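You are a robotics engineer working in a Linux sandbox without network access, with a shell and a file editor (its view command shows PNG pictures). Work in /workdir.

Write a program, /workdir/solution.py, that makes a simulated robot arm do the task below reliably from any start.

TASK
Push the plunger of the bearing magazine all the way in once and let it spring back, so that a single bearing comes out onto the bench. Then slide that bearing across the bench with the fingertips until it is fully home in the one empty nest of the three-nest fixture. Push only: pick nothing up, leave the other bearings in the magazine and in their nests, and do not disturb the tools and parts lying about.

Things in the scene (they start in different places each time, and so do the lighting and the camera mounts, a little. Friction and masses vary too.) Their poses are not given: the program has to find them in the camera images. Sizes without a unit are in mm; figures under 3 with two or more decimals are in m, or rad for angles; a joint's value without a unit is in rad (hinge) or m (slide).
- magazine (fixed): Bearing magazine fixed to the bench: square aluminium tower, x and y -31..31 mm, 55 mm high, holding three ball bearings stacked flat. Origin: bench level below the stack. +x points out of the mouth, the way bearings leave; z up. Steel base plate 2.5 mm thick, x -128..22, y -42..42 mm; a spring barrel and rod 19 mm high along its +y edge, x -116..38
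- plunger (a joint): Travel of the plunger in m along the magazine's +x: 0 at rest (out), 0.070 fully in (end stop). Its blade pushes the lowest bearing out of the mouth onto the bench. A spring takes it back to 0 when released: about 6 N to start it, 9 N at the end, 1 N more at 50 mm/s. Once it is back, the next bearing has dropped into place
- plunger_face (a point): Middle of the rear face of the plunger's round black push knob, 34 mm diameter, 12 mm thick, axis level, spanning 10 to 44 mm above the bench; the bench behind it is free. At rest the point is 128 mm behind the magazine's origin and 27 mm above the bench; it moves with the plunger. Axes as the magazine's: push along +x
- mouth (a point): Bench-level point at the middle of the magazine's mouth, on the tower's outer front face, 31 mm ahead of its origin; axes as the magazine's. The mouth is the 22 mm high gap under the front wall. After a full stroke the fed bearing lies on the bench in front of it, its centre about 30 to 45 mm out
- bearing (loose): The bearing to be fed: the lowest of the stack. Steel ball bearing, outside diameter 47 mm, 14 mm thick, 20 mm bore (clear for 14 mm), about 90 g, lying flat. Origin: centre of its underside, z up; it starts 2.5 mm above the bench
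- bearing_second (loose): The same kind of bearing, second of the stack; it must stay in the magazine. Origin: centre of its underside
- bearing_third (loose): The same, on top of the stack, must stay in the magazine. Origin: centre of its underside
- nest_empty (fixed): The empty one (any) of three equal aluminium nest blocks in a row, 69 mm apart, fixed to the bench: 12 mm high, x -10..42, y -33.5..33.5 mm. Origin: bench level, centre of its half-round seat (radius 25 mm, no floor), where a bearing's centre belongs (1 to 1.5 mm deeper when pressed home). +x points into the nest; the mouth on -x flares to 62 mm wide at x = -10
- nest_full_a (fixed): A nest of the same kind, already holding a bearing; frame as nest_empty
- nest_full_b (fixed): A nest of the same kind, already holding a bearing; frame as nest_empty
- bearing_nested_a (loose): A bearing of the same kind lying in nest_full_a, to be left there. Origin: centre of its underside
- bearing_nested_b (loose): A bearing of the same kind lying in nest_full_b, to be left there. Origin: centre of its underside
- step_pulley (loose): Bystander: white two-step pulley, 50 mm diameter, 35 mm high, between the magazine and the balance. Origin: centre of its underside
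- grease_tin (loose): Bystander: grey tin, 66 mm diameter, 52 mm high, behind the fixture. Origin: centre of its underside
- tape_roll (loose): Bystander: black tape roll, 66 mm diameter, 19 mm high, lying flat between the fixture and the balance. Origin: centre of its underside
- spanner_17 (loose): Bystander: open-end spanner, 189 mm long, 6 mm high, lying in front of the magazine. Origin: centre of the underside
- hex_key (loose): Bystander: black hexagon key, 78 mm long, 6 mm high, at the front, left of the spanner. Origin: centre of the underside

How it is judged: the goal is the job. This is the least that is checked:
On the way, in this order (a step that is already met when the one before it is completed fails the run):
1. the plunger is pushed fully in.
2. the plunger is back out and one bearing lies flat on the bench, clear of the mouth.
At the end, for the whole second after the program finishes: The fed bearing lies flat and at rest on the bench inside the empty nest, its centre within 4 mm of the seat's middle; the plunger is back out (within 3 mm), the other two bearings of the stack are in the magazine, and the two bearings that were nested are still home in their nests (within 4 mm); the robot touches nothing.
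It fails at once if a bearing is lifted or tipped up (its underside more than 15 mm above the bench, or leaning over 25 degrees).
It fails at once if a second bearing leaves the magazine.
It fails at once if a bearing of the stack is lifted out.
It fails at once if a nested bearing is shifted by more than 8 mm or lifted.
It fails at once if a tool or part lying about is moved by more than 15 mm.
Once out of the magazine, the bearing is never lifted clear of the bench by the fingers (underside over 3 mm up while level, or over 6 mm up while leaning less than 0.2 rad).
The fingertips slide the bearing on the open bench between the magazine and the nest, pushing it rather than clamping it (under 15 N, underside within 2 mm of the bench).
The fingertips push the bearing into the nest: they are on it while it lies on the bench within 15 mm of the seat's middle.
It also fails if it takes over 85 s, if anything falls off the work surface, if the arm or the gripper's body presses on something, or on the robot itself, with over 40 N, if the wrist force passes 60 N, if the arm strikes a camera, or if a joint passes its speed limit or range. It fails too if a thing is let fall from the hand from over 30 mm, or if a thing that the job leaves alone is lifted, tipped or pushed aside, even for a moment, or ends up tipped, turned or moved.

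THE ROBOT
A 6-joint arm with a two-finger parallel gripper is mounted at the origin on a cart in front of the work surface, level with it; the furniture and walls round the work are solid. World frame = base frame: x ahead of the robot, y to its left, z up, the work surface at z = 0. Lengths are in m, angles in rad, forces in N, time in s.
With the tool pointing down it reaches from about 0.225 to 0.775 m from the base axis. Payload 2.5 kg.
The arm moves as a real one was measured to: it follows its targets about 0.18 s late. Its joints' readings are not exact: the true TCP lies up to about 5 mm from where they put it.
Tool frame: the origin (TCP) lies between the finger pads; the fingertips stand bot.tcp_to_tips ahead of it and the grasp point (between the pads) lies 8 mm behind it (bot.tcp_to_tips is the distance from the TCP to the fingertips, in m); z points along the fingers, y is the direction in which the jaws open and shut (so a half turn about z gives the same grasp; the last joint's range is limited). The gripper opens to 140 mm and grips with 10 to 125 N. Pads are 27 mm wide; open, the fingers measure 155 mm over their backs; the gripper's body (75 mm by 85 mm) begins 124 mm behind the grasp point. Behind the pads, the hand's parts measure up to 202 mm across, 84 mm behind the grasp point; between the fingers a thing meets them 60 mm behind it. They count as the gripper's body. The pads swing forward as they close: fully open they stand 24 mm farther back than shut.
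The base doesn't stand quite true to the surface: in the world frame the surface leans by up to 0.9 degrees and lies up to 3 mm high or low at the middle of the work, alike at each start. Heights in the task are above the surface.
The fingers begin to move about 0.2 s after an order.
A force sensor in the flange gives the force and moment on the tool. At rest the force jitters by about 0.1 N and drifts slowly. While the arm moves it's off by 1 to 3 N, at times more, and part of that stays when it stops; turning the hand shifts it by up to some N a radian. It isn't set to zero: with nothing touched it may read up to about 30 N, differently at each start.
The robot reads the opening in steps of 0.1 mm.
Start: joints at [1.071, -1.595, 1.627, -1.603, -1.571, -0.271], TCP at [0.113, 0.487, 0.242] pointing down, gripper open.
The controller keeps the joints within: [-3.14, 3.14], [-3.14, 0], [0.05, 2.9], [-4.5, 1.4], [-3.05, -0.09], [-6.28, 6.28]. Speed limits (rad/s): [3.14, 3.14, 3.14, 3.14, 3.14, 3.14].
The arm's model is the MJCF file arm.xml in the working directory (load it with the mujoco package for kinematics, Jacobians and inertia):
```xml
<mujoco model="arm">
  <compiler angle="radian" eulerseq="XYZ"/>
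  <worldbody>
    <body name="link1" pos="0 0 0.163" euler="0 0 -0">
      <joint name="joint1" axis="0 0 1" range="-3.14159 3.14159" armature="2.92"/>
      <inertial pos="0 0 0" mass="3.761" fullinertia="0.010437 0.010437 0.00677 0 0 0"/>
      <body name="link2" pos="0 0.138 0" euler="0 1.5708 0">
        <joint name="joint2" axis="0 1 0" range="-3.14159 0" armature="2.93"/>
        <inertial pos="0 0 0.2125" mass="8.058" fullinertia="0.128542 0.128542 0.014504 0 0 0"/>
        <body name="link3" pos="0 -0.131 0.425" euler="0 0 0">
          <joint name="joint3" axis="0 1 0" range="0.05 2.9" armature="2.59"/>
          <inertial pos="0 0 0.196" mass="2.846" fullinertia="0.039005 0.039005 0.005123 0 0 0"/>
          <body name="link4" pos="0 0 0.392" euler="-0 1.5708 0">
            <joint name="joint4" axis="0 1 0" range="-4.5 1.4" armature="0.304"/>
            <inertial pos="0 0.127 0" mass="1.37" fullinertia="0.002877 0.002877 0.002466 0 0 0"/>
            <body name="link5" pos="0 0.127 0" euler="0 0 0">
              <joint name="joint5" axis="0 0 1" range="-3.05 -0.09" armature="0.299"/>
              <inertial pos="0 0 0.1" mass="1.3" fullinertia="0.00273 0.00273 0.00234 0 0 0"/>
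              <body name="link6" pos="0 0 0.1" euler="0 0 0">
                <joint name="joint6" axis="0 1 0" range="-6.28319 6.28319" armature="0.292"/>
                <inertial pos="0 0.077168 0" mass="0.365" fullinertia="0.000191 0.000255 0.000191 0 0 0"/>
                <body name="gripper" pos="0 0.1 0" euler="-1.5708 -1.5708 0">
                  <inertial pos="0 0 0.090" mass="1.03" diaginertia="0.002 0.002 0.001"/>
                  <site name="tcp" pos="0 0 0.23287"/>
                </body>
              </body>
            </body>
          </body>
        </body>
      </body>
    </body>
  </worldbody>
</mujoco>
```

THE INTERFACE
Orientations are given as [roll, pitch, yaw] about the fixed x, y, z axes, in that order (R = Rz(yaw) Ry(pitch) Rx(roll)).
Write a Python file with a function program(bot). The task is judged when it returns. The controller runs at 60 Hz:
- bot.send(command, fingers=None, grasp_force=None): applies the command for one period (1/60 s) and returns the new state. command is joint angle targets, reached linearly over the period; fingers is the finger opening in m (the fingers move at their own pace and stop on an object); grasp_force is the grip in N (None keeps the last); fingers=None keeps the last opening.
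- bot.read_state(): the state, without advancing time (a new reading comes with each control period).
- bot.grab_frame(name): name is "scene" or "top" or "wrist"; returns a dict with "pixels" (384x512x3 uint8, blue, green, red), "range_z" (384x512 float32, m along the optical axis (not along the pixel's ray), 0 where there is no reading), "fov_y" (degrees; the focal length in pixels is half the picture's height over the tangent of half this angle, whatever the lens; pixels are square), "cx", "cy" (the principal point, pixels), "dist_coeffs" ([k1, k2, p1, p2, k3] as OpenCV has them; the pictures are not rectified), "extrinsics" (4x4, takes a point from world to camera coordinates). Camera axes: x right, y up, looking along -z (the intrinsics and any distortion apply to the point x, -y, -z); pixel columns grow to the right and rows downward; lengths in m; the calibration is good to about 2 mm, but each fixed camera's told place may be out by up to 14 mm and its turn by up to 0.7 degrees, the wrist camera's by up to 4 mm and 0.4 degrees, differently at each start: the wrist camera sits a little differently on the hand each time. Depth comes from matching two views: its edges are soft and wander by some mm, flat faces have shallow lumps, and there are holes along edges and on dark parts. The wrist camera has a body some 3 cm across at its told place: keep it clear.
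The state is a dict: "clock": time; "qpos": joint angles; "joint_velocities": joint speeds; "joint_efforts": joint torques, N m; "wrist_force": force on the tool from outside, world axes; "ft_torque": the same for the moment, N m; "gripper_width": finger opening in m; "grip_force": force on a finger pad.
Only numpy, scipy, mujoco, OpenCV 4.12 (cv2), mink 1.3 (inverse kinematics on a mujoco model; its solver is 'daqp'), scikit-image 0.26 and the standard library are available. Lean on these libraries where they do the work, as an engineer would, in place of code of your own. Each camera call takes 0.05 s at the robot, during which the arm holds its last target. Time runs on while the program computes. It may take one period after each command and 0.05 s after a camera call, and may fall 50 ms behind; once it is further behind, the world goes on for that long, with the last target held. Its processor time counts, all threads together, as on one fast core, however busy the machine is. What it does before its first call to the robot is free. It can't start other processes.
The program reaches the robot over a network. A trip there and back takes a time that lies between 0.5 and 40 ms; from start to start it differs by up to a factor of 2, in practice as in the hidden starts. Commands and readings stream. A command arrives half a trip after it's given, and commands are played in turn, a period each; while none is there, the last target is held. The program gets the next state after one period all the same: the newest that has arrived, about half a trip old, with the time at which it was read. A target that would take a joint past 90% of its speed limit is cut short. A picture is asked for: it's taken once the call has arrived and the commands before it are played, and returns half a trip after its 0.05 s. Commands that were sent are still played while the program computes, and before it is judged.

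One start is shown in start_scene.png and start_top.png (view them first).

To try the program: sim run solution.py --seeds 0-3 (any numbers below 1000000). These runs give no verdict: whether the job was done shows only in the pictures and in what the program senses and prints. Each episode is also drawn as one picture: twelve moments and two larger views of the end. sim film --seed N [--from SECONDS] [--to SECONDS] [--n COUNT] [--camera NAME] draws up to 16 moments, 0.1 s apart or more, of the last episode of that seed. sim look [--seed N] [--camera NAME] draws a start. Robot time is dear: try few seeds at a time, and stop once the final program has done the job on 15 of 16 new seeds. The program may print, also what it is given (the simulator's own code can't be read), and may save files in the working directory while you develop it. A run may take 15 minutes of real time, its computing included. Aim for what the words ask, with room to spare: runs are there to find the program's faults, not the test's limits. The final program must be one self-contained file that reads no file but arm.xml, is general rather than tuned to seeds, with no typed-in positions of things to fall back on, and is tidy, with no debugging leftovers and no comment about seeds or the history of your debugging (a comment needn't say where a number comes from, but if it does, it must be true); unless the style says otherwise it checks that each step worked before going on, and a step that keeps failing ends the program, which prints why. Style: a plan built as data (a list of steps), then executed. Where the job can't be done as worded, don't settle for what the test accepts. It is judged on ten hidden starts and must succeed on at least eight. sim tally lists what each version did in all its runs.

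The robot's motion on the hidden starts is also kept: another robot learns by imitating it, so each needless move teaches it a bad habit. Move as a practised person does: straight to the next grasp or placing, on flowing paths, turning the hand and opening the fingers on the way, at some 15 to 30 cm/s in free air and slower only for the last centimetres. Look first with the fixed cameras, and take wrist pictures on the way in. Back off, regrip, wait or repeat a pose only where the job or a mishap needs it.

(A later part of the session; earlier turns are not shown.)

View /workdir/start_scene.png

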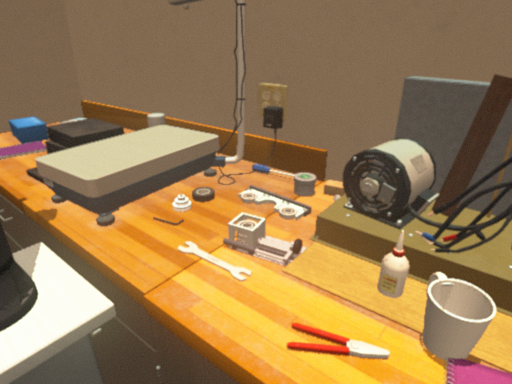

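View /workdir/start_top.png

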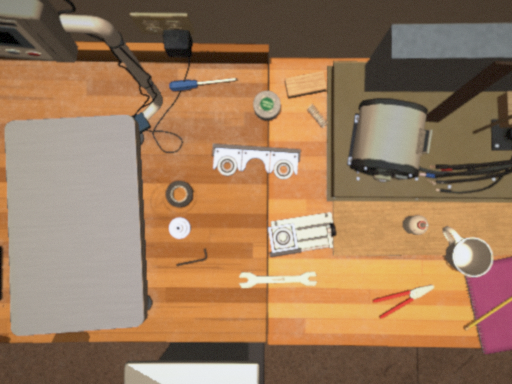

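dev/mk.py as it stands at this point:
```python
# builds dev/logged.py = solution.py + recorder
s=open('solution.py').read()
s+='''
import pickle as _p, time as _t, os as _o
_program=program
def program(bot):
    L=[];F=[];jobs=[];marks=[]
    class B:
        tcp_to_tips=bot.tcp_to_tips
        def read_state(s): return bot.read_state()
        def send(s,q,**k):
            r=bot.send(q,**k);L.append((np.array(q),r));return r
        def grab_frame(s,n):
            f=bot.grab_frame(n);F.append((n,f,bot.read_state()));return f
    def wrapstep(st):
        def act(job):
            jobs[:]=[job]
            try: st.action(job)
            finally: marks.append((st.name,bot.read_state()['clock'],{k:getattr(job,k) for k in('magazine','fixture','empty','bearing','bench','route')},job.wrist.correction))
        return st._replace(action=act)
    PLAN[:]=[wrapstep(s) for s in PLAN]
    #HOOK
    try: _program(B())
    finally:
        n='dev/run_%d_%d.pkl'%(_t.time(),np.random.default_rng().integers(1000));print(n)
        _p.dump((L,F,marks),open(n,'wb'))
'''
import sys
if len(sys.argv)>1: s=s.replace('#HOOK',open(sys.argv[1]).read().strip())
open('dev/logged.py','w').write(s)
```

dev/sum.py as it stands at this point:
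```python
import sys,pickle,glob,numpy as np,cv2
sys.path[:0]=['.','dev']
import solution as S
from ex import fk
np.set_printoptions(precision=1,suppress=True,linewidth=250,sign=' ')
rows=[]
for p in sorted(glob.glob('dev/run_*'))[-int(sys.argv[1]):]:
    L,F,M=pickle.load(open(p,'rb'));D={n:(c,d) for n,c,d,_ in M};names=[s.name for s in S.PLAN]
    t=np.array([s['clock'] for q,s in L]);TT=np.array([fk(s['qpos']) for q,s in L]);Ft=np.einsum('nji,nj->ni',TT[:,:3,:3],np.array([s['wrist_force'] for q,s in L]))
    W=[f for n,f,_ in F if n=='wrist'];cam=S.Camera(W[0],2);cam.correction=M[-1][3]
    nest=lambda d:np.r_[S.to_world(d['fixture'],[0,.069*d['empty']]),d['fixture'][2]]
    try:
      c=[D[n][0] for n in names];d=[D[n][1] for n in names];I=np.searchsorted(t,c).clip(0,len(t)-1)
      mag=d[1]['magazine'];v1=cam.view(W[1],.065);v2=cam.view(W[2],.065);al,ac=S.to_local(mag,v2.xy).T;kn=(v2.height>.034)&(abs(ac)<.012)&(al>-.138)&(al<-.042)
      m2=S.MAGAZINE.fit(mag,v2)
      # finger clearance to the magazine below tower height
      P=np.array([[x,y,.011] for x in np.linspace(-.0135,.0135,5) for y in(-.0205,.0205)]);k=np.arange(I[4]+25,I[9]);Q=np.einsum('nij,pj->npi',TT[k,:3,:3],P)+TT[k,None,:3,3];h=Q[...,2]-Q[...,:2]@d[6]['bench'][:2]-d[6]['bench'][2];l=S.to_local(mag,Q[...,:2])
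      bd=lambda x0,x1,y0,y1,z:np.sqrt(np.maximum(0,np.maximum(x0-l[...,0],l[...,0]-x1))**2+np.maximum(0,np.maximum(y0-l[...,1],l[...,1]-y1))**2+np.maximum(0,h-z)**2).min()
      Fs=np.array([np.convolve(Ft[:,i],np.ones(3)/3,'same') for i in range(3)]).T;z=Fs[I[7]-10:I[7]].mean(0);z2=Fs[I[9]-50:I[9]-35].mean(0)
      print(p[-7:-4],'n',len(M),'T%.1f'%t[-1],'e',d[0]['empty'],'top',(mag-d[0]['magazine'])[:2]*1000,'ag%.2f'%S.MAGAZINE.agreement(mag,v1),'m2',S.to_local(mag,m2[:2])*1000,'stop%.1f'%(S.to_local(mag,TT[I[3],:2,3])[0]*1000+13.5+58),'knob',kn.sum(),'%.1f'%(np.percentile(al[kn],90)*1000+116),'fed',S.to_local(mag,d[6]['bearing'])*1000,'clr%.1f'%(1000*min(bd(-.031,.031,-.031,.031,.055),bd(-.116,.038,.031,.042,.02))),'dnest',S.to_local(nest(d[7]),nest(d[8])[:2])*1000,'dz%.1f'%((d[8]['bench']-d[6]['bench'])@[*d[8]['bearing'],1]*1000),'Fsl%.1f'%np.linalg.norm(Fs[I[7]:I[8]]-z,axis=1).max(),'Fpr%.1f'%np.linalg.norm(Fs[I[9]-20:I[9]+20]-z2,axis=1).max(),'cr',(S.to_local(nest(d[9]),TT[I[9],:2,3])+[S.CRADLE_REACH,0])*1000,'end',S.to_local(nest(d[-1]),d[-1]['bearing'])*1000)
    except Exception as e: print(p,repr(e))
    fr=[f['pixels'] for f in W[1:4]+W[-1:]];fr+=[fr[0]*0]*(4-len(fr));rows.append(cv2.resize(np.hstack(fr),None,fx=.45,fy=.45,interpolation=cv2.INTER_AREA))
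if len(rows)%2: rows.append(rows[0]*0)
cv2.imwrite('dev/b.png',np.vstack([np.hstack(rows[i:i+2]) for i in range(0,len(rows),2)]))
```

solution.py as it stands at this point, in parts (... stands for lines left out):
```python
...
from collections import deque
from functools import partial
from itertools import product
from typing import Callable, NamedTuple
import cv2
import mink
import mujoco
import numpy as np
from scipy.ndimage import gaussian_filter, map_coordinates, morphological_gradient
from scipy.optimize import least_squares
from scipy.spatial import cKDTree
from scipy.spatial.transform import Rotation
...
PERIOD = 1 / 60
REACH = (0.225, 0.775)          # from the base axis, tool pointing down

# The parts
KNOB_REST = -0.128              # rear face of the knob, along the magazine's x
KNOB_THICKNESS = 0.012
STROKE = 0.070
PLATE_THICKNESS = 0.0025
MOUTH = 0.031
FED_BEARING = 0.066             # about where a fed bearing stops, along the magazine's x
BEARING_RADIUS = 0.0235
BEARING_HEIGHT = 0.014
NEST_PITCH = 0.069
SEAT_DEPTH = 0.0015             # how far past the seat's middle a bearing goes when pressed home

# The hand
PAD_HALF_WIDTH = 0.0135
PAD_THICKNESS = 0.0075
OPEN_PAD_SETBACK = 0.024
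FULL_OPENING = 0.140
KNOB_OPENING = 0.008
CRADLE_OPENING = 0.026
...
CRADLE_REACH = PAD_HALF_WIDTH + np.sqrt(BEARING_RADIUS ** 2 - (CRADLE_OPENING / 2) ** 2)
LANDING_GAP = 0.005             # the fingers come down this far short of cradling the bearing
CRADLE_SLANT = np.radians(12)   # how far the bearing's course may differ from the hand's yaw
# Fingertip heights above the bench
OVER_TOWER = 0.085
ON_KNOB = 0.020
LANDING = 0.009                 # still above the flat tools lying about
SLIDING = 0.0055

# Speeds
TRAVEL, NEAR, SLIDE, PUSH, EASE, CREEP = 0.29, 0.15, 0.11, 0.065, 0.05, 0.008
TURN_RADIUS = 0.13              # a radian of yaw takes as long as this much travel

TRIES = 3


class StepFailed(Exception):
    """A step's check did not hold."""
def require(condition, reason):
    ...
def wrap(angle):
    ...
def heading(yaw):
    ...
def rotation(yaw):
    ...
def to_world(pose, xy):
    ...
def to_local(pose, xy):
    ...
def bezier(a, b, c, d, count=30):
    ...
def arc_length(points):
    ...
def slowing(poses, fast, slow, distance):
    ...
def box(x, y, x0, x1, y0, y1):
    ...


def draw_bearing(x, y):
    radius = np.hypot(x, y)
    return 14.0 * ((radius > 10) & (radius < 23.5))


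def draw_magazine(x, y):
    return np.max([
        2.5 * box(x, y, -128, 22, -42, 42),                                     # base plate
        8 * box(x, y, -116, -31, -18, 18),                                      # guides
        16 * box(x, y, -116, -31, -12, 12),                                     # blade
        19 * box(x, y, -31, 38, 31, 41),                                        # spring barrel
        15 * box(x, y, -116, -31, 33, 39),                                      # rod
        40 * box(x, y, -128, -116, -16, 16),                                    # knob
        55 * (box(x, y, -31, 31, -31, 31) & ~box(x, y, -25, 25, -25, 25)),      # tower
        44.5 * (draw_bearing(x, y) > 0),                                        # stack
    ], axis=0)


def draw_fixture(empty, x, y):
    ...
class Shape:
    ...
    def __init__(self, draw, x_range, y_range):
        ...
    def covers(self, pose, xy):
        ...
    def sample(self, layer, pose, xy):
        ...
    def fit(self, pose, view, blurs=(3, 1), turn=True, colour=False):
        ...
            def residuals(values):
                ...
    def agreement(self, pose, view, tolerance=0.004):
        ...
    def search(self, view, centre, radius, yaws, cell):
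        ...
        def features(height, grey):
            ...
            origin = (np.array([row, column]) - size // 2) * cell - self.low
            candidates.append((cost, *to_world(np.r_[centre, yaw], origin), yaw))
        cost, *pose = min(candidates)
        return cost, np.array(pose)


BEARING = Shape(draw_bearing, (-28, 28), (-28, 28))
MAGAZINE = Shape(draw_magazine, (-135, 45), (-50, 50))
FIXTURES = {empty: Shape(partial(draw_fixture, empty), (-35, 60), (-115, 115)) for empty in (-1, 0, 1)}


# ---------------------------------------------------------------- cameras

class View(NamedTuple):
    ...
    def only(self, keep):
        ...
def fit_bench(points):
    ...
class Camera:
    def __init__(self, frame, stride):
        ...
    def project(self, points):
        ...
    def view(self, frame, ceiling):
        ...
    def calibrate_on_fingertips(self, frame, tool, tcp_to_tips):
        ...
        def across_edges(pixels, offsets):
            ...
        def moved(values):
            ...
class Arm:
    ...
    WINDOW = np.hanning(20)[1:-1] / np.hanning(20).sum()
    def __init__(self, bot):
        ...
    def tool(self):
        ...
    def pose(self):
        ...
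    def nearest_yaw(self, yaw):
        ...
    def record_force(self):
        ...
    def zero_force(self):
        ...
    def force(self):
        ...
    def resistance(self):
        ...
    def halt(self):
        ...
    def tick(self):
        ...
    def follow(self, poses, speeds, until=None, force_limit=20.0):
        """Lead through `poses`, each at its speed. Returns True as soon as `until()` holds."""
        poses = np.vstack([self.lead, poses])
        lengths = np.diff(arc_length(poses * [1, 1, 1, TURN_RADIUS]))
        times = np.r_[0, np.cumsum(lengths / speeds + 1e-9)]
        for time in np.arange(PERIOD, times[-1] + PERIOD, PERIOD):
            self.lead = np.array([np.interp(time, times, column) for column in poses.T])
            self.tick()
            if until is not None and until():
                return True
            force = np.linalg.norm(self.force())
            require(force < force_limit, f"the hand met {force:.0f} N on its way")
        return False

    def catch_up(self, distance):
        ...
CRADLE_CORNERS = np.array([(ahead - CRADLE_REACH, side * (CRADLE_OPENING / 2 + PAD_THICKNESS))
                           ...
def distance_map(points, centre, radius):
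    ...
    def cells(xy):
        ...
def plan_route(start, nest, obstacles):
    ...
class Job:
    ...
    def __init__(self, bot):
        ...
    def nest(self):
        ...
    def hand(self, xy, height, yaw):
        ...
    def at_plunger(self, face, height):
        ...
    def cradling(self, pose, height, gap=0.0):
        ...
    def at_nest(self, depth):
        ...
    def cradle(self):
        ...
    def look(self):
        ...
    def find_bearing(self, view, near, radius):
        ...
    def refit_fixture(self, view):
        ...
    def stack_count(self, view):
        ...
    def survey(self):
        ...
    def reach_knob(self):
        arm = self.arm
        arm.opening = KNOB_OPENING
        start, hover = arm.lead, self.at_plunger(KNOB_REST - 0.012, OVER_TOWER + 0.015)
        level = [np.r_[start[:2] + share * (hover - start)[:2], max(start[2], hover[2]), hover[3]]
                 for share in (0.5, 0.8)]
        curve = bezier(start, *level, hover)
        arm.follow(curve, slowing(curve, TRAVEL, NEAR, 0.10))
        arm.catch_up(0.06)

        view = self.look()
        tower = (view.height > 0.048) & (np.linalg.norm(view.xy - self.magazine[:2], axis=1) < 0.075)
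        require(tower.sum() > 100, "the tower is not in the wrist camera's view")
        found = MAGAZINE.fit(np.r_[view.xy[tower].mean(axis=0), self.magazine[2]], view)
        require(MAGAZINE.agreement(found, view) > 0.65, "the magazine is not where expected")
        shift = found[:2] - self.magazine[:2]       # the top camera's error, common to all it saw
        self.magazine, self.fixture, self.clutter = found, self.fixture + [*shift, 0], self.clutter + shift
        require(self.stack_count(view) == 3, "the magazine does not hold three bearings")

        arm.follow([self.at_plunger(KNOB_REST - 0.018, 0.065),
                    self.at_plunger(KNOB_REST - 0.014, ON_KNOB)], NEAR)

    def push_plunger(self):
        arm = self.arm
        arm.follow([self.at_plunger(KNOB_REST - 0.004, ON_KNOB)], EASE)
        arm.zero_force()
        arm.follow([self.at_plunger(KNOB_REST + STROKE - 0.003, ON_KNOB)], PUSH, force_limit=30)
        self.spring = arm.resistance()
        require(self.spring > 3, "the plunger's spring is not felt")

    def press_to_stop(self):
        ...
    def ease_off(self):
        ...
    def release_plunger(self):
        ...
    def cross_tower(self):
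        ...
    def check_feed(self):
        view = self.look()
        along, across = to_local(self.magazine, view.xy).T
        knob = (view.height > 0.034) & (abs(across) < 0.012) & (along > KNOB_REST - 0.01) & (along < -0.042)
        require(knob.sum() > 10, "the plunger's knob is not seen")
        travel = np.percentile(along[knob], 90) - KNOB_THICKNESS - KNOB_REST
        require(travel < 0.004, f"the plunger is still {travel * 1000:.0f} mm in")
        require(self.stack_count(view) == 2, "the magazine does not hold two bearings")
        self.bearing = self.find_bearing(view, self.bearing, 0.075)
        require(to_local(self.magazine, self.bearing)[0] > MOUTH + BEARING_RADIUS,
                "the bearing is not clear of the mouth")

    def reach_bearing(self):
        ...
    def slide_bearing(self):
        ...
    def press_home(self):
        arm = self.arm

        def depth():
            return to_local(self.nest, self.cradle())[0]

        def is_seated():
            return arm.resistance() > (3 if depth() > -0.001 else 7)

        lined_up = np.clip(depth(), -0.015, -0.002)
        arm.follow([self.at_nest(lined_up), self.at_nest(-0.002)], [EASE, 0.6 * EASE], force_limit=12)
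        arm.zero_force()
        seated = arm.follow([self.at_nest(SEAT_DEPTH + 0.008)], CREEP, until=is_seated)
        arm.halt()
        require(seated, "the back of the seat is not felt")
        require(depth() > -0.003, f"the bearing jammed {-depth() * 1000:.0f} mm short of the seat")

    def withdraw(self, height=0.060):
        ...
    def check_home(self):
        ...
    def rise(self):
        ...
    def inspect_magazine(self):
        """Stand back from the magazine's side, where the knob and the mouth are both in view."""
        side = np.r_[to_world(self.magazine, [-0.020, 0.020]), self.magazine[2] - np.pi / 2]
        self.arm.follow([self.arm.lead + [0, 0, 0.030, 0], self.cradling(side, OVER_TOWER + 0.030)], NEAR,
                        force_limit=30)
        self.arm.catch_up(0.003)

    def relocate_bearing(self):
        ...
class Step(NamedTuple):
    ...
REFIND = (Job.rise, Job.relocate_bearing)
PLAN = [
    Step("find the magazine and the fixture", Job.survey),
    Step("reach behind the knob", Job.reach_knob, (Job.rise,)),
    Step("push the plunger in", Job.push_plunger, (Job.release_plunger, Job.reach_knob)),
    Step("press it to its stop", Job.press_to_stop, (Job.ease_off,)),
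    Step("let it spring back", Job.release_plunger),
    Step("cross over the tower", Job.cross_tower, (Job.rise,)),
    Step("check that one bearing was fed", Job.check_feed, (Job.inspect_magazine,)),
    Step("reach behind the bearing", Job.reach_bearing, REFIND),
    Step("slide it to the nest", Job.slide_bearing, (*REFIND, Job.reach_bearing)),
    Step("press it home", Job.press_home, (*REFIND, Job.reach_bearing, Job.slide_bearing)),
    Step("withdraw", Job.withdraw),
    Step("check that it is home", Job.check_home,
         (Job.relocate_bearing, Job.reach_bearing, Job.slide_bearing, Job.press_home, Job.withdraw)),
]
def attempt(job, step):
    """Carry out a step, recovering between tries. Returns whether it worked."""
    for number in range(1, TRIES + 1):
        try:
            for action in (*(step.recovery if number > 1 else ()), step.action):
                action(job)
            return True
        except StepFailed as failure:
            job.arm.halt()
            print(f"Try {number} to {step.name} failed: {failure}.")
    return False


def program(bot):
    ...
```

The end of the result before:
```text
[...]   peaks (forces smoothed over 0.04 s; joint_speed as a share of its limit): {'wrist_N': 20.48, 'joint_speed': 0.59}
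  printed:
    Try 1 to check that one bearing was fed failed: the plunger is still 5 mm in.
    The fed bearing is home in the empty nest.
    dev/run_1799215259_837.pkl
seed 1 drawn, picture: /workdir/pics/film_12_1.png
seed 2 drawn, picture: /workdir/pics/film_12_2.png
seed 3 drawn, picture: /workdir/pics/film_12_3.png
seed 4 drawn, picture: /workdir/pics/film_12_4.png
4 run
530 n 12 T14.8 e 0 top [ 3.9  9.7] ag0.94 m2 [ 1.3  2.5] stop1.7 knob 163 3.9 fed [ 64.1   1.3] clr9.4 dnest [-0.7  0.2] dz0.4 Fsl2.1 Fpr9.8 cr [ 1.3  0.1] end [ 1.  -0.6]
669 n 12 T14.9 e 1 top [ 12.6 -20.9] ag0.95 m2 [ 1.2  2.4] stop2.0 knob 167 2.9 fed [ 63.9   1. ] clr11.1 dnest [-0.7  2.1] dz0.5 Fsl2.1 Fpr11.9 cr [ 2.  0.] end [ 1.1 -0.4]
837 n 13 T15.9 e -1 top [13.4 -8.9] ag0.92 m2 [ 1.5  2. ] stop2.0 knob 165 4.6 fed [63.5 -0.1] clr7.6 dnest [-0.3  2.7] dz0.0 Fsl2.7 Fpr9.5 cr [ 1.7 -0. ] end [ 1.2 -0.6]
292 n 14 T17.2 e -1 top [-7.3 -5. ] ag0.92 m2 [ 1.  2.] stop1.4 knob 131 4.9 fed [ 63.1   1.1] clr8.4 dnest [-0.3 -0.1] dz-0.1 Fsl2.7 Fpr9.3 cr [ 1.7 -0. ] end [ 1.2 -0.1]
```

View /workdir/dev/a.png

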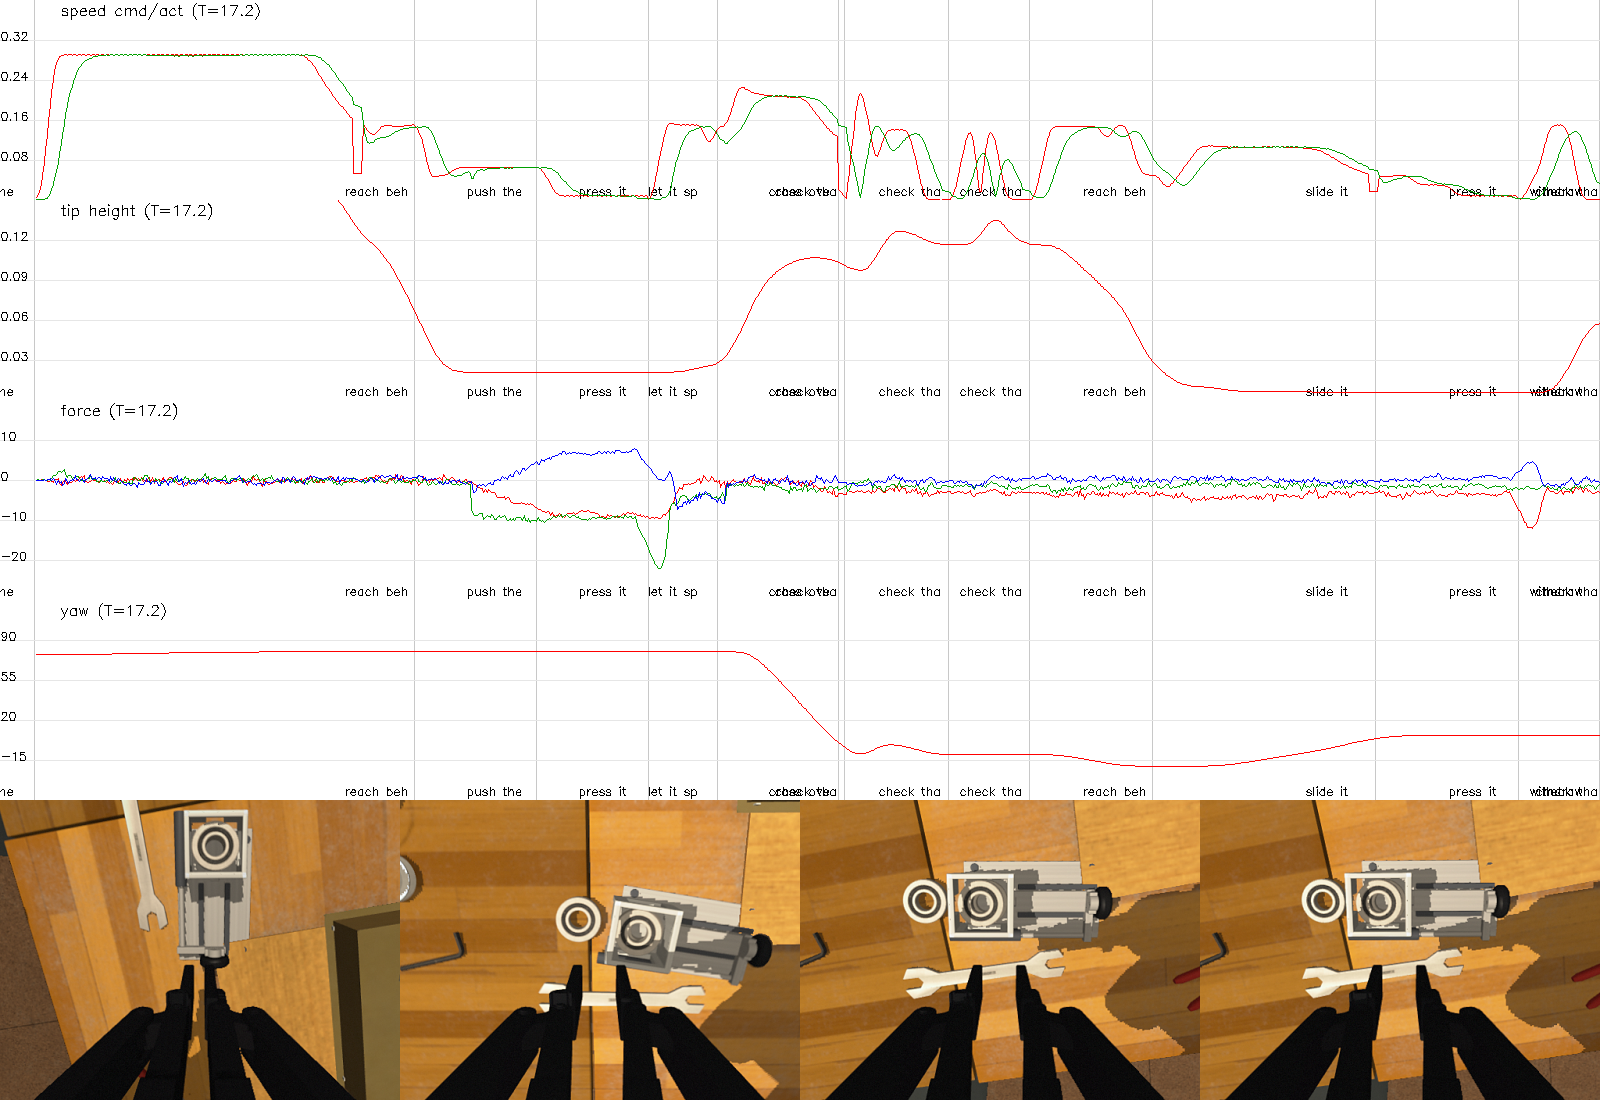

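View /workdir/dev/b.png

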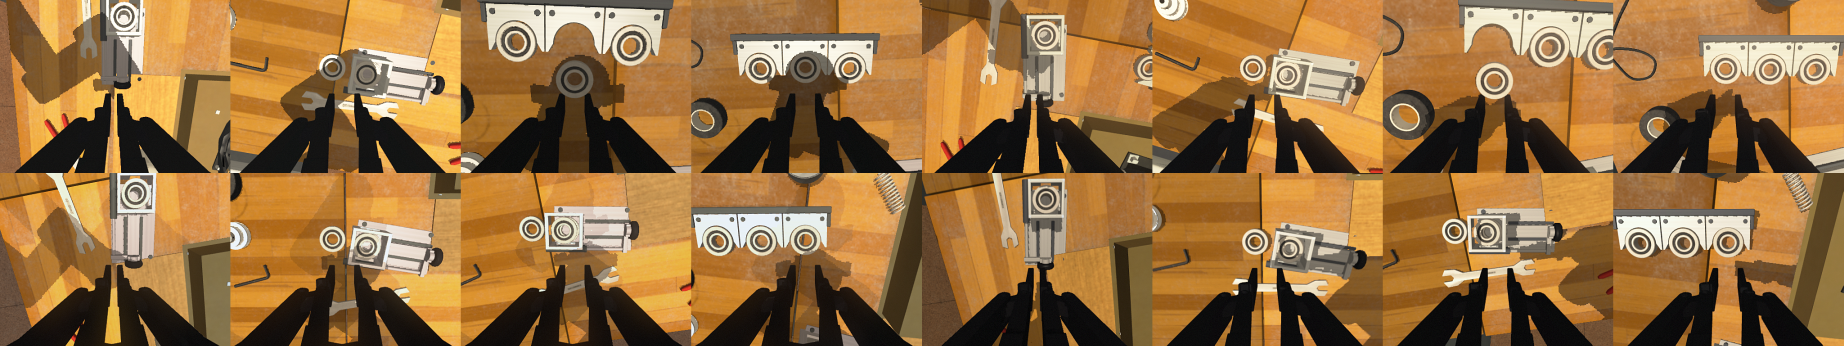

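```bash
cd /workdir; python - <<'E'
s=open('solution.py').read()
def rep(a,b):
    global s
    assert s.count(a)==1,a
    s=s.replace(a,b)
rep("def draw_magazine(x, y):\n","def draw_magazine(stacked, x, y):\n")
rep("        44.5 * (draw_bearing(x, y) > 0),                                        # stack","        (2.5 + 14 * stacked) * (draw_bearing(x, y) > 0),                        # stack")
rep("MAGAZINE = Shape(draw_magazine, (-135, 45), (-50, 50))","MAGAZINE, FED_MAGAZINE = (Shape(partial(draw_magazine, stacked), (-135, 45), (-50, 50)) for stacked in (3, 2))")
open('solution.py','w').write(s)
E
cat > dev/kn.py <<'E'
import sys,pickle,glob,numpy as np,cv2
sys.path[:0]=['.','dev']
import solution as S
np.set_printoptions(precision=1,suppress=True,linewidth=250,sign=' ')
for p in sorted(glob.glob('dev/run_*')):
    L,F,M=pickle.load(open(p,'rb'));W=[f for n,f,_ in F if n=='wrist'];cam=S.Camera(W[0],2);cam.correction=M[-1][3];mag=M[1][2]['magazine']
    for i,f in enumerate(W[1:-2]):
        v=cam.view(f,.065);m=(S.FED_MAGAZINE if i else S.MAGAZINE).fit(mag,v);al,ac=S.to_local(m,v.xy).T;k=(abs(ac)<.012)&(al>-.14)&(al<-.042)
        print(p[-7:-4],i,S.to_local(mag,m[:2])*1000,'%.2f'%np.degrees(m[2]-mag[2]),[((k&(v.height>h)).sum(),np.percentile(al[k&(v.height>h)],[10,50,90])*1000) for h in(.034,.039) if (k&(v.height>h)).any()],S.FED_MAGAZINE.agreement(m,v))
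E
python dev/kn.py | sed 's/np.int64//g;s/array//g'
```

```text
370 0 [-0. -0.] -0.02 [((85), ([-124.3, -118.2, -112.2])), ((49), ([-124.6, -120.1, -117.1]))] 0.6609375
370 1 [ 1.5  1.7] 0.05 [((179), ([-124.3, -118.2, -113.4])), ((104), ([-124.4, -119.9, -116.7]))] 0.8763523956723338
530 0 [ 0. -0.] 0.07 [((101), ([-125. , -119. , -113.2])), ((56), ([-124.5, -120.5, -117.1]))] 0.6603325415676959
530 1 [ 1.1  2.4] 0.54 [((162), ([-123.3, -117.8, -113.2])), ((100), ([-123.3, -119.6, -116.2]))] 0.8844555278470491
669 0 [-0.  -0.1] -0.03 [((51), ([-123.5, -117.8, -111.4])), ((29), ([-124.1, -120.8, -116.8]))] 0.6442953020134228
669 1 [ 1.1  1.9] 0.29 [((167), ([-123.5, -117.9, -114.2])), ((109), ([-124.2, -119.7, -116. ]))] 0.8711808422791082
837 0 [ 0.  -0.2] -0.10 [((121), ([-124.7, -119.1, -114.1])), ((78), ([-124.5, -120.8, -117.3]))] 0.6564673157162726
837 1 [ 1.5  1.8] 0.01 [((164), ([-124. , -117.5, -112.8])), ((97), ([-124.2, -119.7, -116.6]))] 0.8884083044982699
837 2 [ 0.8  1.2] -0.02 [((144), ([-124.6, -118.9, -113.7])), ((95), ([-125.1, -120.7, -117.1]))] 0.9169354838709678
292 0 [ 0. -0.] 0.12 [((54), ([-123.2, -116.8, -110.6])), ((25), ([-123.7, -119.8, -116.8]))] 0.6395161290322581
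292 1 [ 1.   1.8] 0.80 [((130), ([-124.2, -117.7, -112.1])), ((73), ([-124.1, -119.2, -116.5]))] 0.881326352530541
292 2 [-0.1  1.3] 0.58 [((131), ([-123.9, -118. , -111.4])), ((84), ([-124.4, -119.6, -116.6]))] 0.8814102564102564
292 3 [ 0.1  1.4] 0.66 [((124), ([-124.2, -118.8, -113.6])), ((85), ([-124.5, -120.6, -117. ]))] 0.914543960558751
```

```bash
cd /workdir; python - <<'E'
s=open('solution.py').read()
def rep(a,b):
    global s
    assert s.count(a)==1,a
    s=s.replace(a,b)
rep('''        along, across = to_local(self.magazine, view.xy).T
''','''        found = FED_MAGAZINE.fit(self.magazine, view)
        require(FED_MAGAZINE.agreement(found, view) > 0.4, "the magazine is not where expected")
        self.magazine = found
        along, across = to_local(self.magazine, view.xy).T
''')
rep('''        travel = np.percentile(along[knob], 90) - KNOB_THICKNESS - KNOB_REST
        require(travel < 0.004,''','''        crest = knob & (view.height >= np.median(view.height[knob]))
        travel = np.percentile(along[crest], 90) - KNOB_THICKNESS - KNOB_REST
        require(travel < 0.003,''')
rep("self.at_plunger(KNOB_REST - 0.012, OVER_TOWER + 0.015)","self.at_plunger(KNOB_REST + 0.012, OVER_TOWER + 0.020)")
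rep("        arm.catch_up(0.06)\n","")
rep("self.at_plunger(KNOB_REST - 0.018, 0.065)","self.at_plunger(KNOB_REST - 0.018, 0.068)")
rep("0.05, 0.008\n","0.05, 0.006\n")
rep("KNOB_REST + STROKE - 0.003, ON","KNOB_REST + STROKE - 0.001, ON")
rep('''np.clip(depth(), -0.015, -0.002)
        arm.follow([self.at_nest(lined_up), self.at_nest(-0.002)]''','''np.clip(depth(), -0.015, -0.0015)
        arm.follow([self.at_nest(lined_up), self.at_nest(-0.0015)]''')
rep('''            require(force < force_limit, f"the hand met {force:.0f} N on its way")
''','''            if force > force_limit:
                self.halt()
                raise StepFailed(f"the hand met {force:.0f} N on its way")
''')
rep("            job.arm.halt()\n","")
rep('''        self.arm.follow([self.arm.lead + [0, 0, 0.030, 0], self.cradling(side, OVER_TOWER + 0.030)], NEAR,
                        force_limit=30)
''','''        self.arm.follow([self.cradling(side, OVER_TOWER + 0.030)], NEAR, force_limit=30)
''')
rep("FED_BEARING = 0.066","FED_BEARING = 0.064")
open('solution.py','w').write(s)
t=open('dev/sum.py').read()
t=t.replace("(v2.height>.034)","(v2.height>.039)").replace("S.to_local(mag,v2.xy)","S.to_local(d[6]['magazine'],v2.xy)").replace("m2=S.MAGAZINE.fit(mag,v2)","m2=d[6]['magazine']").replace("l=S.to_local(mag,Q","l=S.to_local(m2,Q").replace("S.to_local(mag,d[6]['bearing'])","S.to_local(m2,d[6]['bearing'])")
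open('dev/sum.py','w').write(t)
E
python dev/mk.py; sim run dev/logged.py --seeds 5-8; python dev/sum.py 4; python dev/show.py >/dev/null
```

View /workdir/dev/a.png

View /workdir/dev/b.png

```text
seed 5: ran (15.82 s, 0.23 s of it while the program computed)
  peaks (forces smoothed over 0.04 s; joint_speed as a share of its limit): {'wrist_N': 20.25, 'joint_speed': 0.59}
  printed:
    The fed bearing is home in the empty nest.
    dev/run_1799215375_205.pkl
seed 6: ran (17.53 s, 0.25 s of it while the program computed)
  peaks (forces smoothed over 0.04 s; joint_speed as a share of its limit): {'wrist_N': 20.72, 'joint_speed': 0.58}
  printed:
    The fed bearing is home in the empty nest.
    dev/run_1799215380_853.pkl
seed 7: ran (15.52 s, 0.24 s of it while the program computed)
  peaks (forces smoothed over 0.04 s; joint_speed as a share of its limit): {'wrist_N': 20.46, 'joint_speed': 0.59}
  printed:
    The fed bearing is home in the empty nest.
    dev/run_1799215377_76.pkl
seed 8: ran (15.81 s, 0.22 s of it while the program computed)
  peaks (forces smoothed over 0.04 s; joint_speed as a share of its limit): {'wrist_N': 20.29, 'joint_speed': 0.57}
  printed:
    The fed bearing is home in the empty nest.
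    dev/run_1799215380_678.pkl
seed 5 drawn, picture: /workdir/pics/film_16_5.png
seed 6 drawn, picture: /workdir/pics/film_16_6.png
seed 7 drawn, picture: /workdir/pics/film_16_7.png
seed 8 drawn, picture: /workdir/pics/film_16_8.png
4 run
205 n 12 T14.4 e 0 top [ 4.7 -3.6] ag0.94 m2 [ 1.2  2.2] stop1.8 knob 80 -0.4 fed [62.9 -1.6] clr10.9 dnest [-2.1  2.9] dz-0.3 Fsl6.7 Fpr8.6 cr [ 1.9 -0. ] end [ 0.9 -0.1]
_76 n 12 T14.2 e 0 top [-1.8 -0.9] ag0.94 m2 [ 1.5  0.9] stop1.4 knob 88 -0.1 fed [62.9 -1.6] clr8.2 dnest [ 2.3  0.7] dz0.1 Fsl4.2 Fpr8.5 cr [ 1.1 -0.1] end [ 0.9  0.8]
678 n 12 T14.4 e 0 top [ 3.7  3.8] ag0.95 m2 [ 1.1  2.2] stop1.8 knob 89 -0.4 fed [62.6 -1.5] clr10.9 dnest [-0.9  2.1] dz-0.2 Fsl1.3 Fpr9.6 cr [ 2. -0.] end [ 0.9 -0.1]
853 n 12 T16.2 e 1 top [ 3.2  5.2] ag0.93 m2 [ 1.5  1. ] stop1.3 knob 86 -1.2 fed [62.8 -1.6] clr9.5 dnest [ 0.8 -1.3] dz0.8 Fsl8.4 Fpr8.1 cr [ 1.3 -0. ] end [ 1.4  0.1]
```

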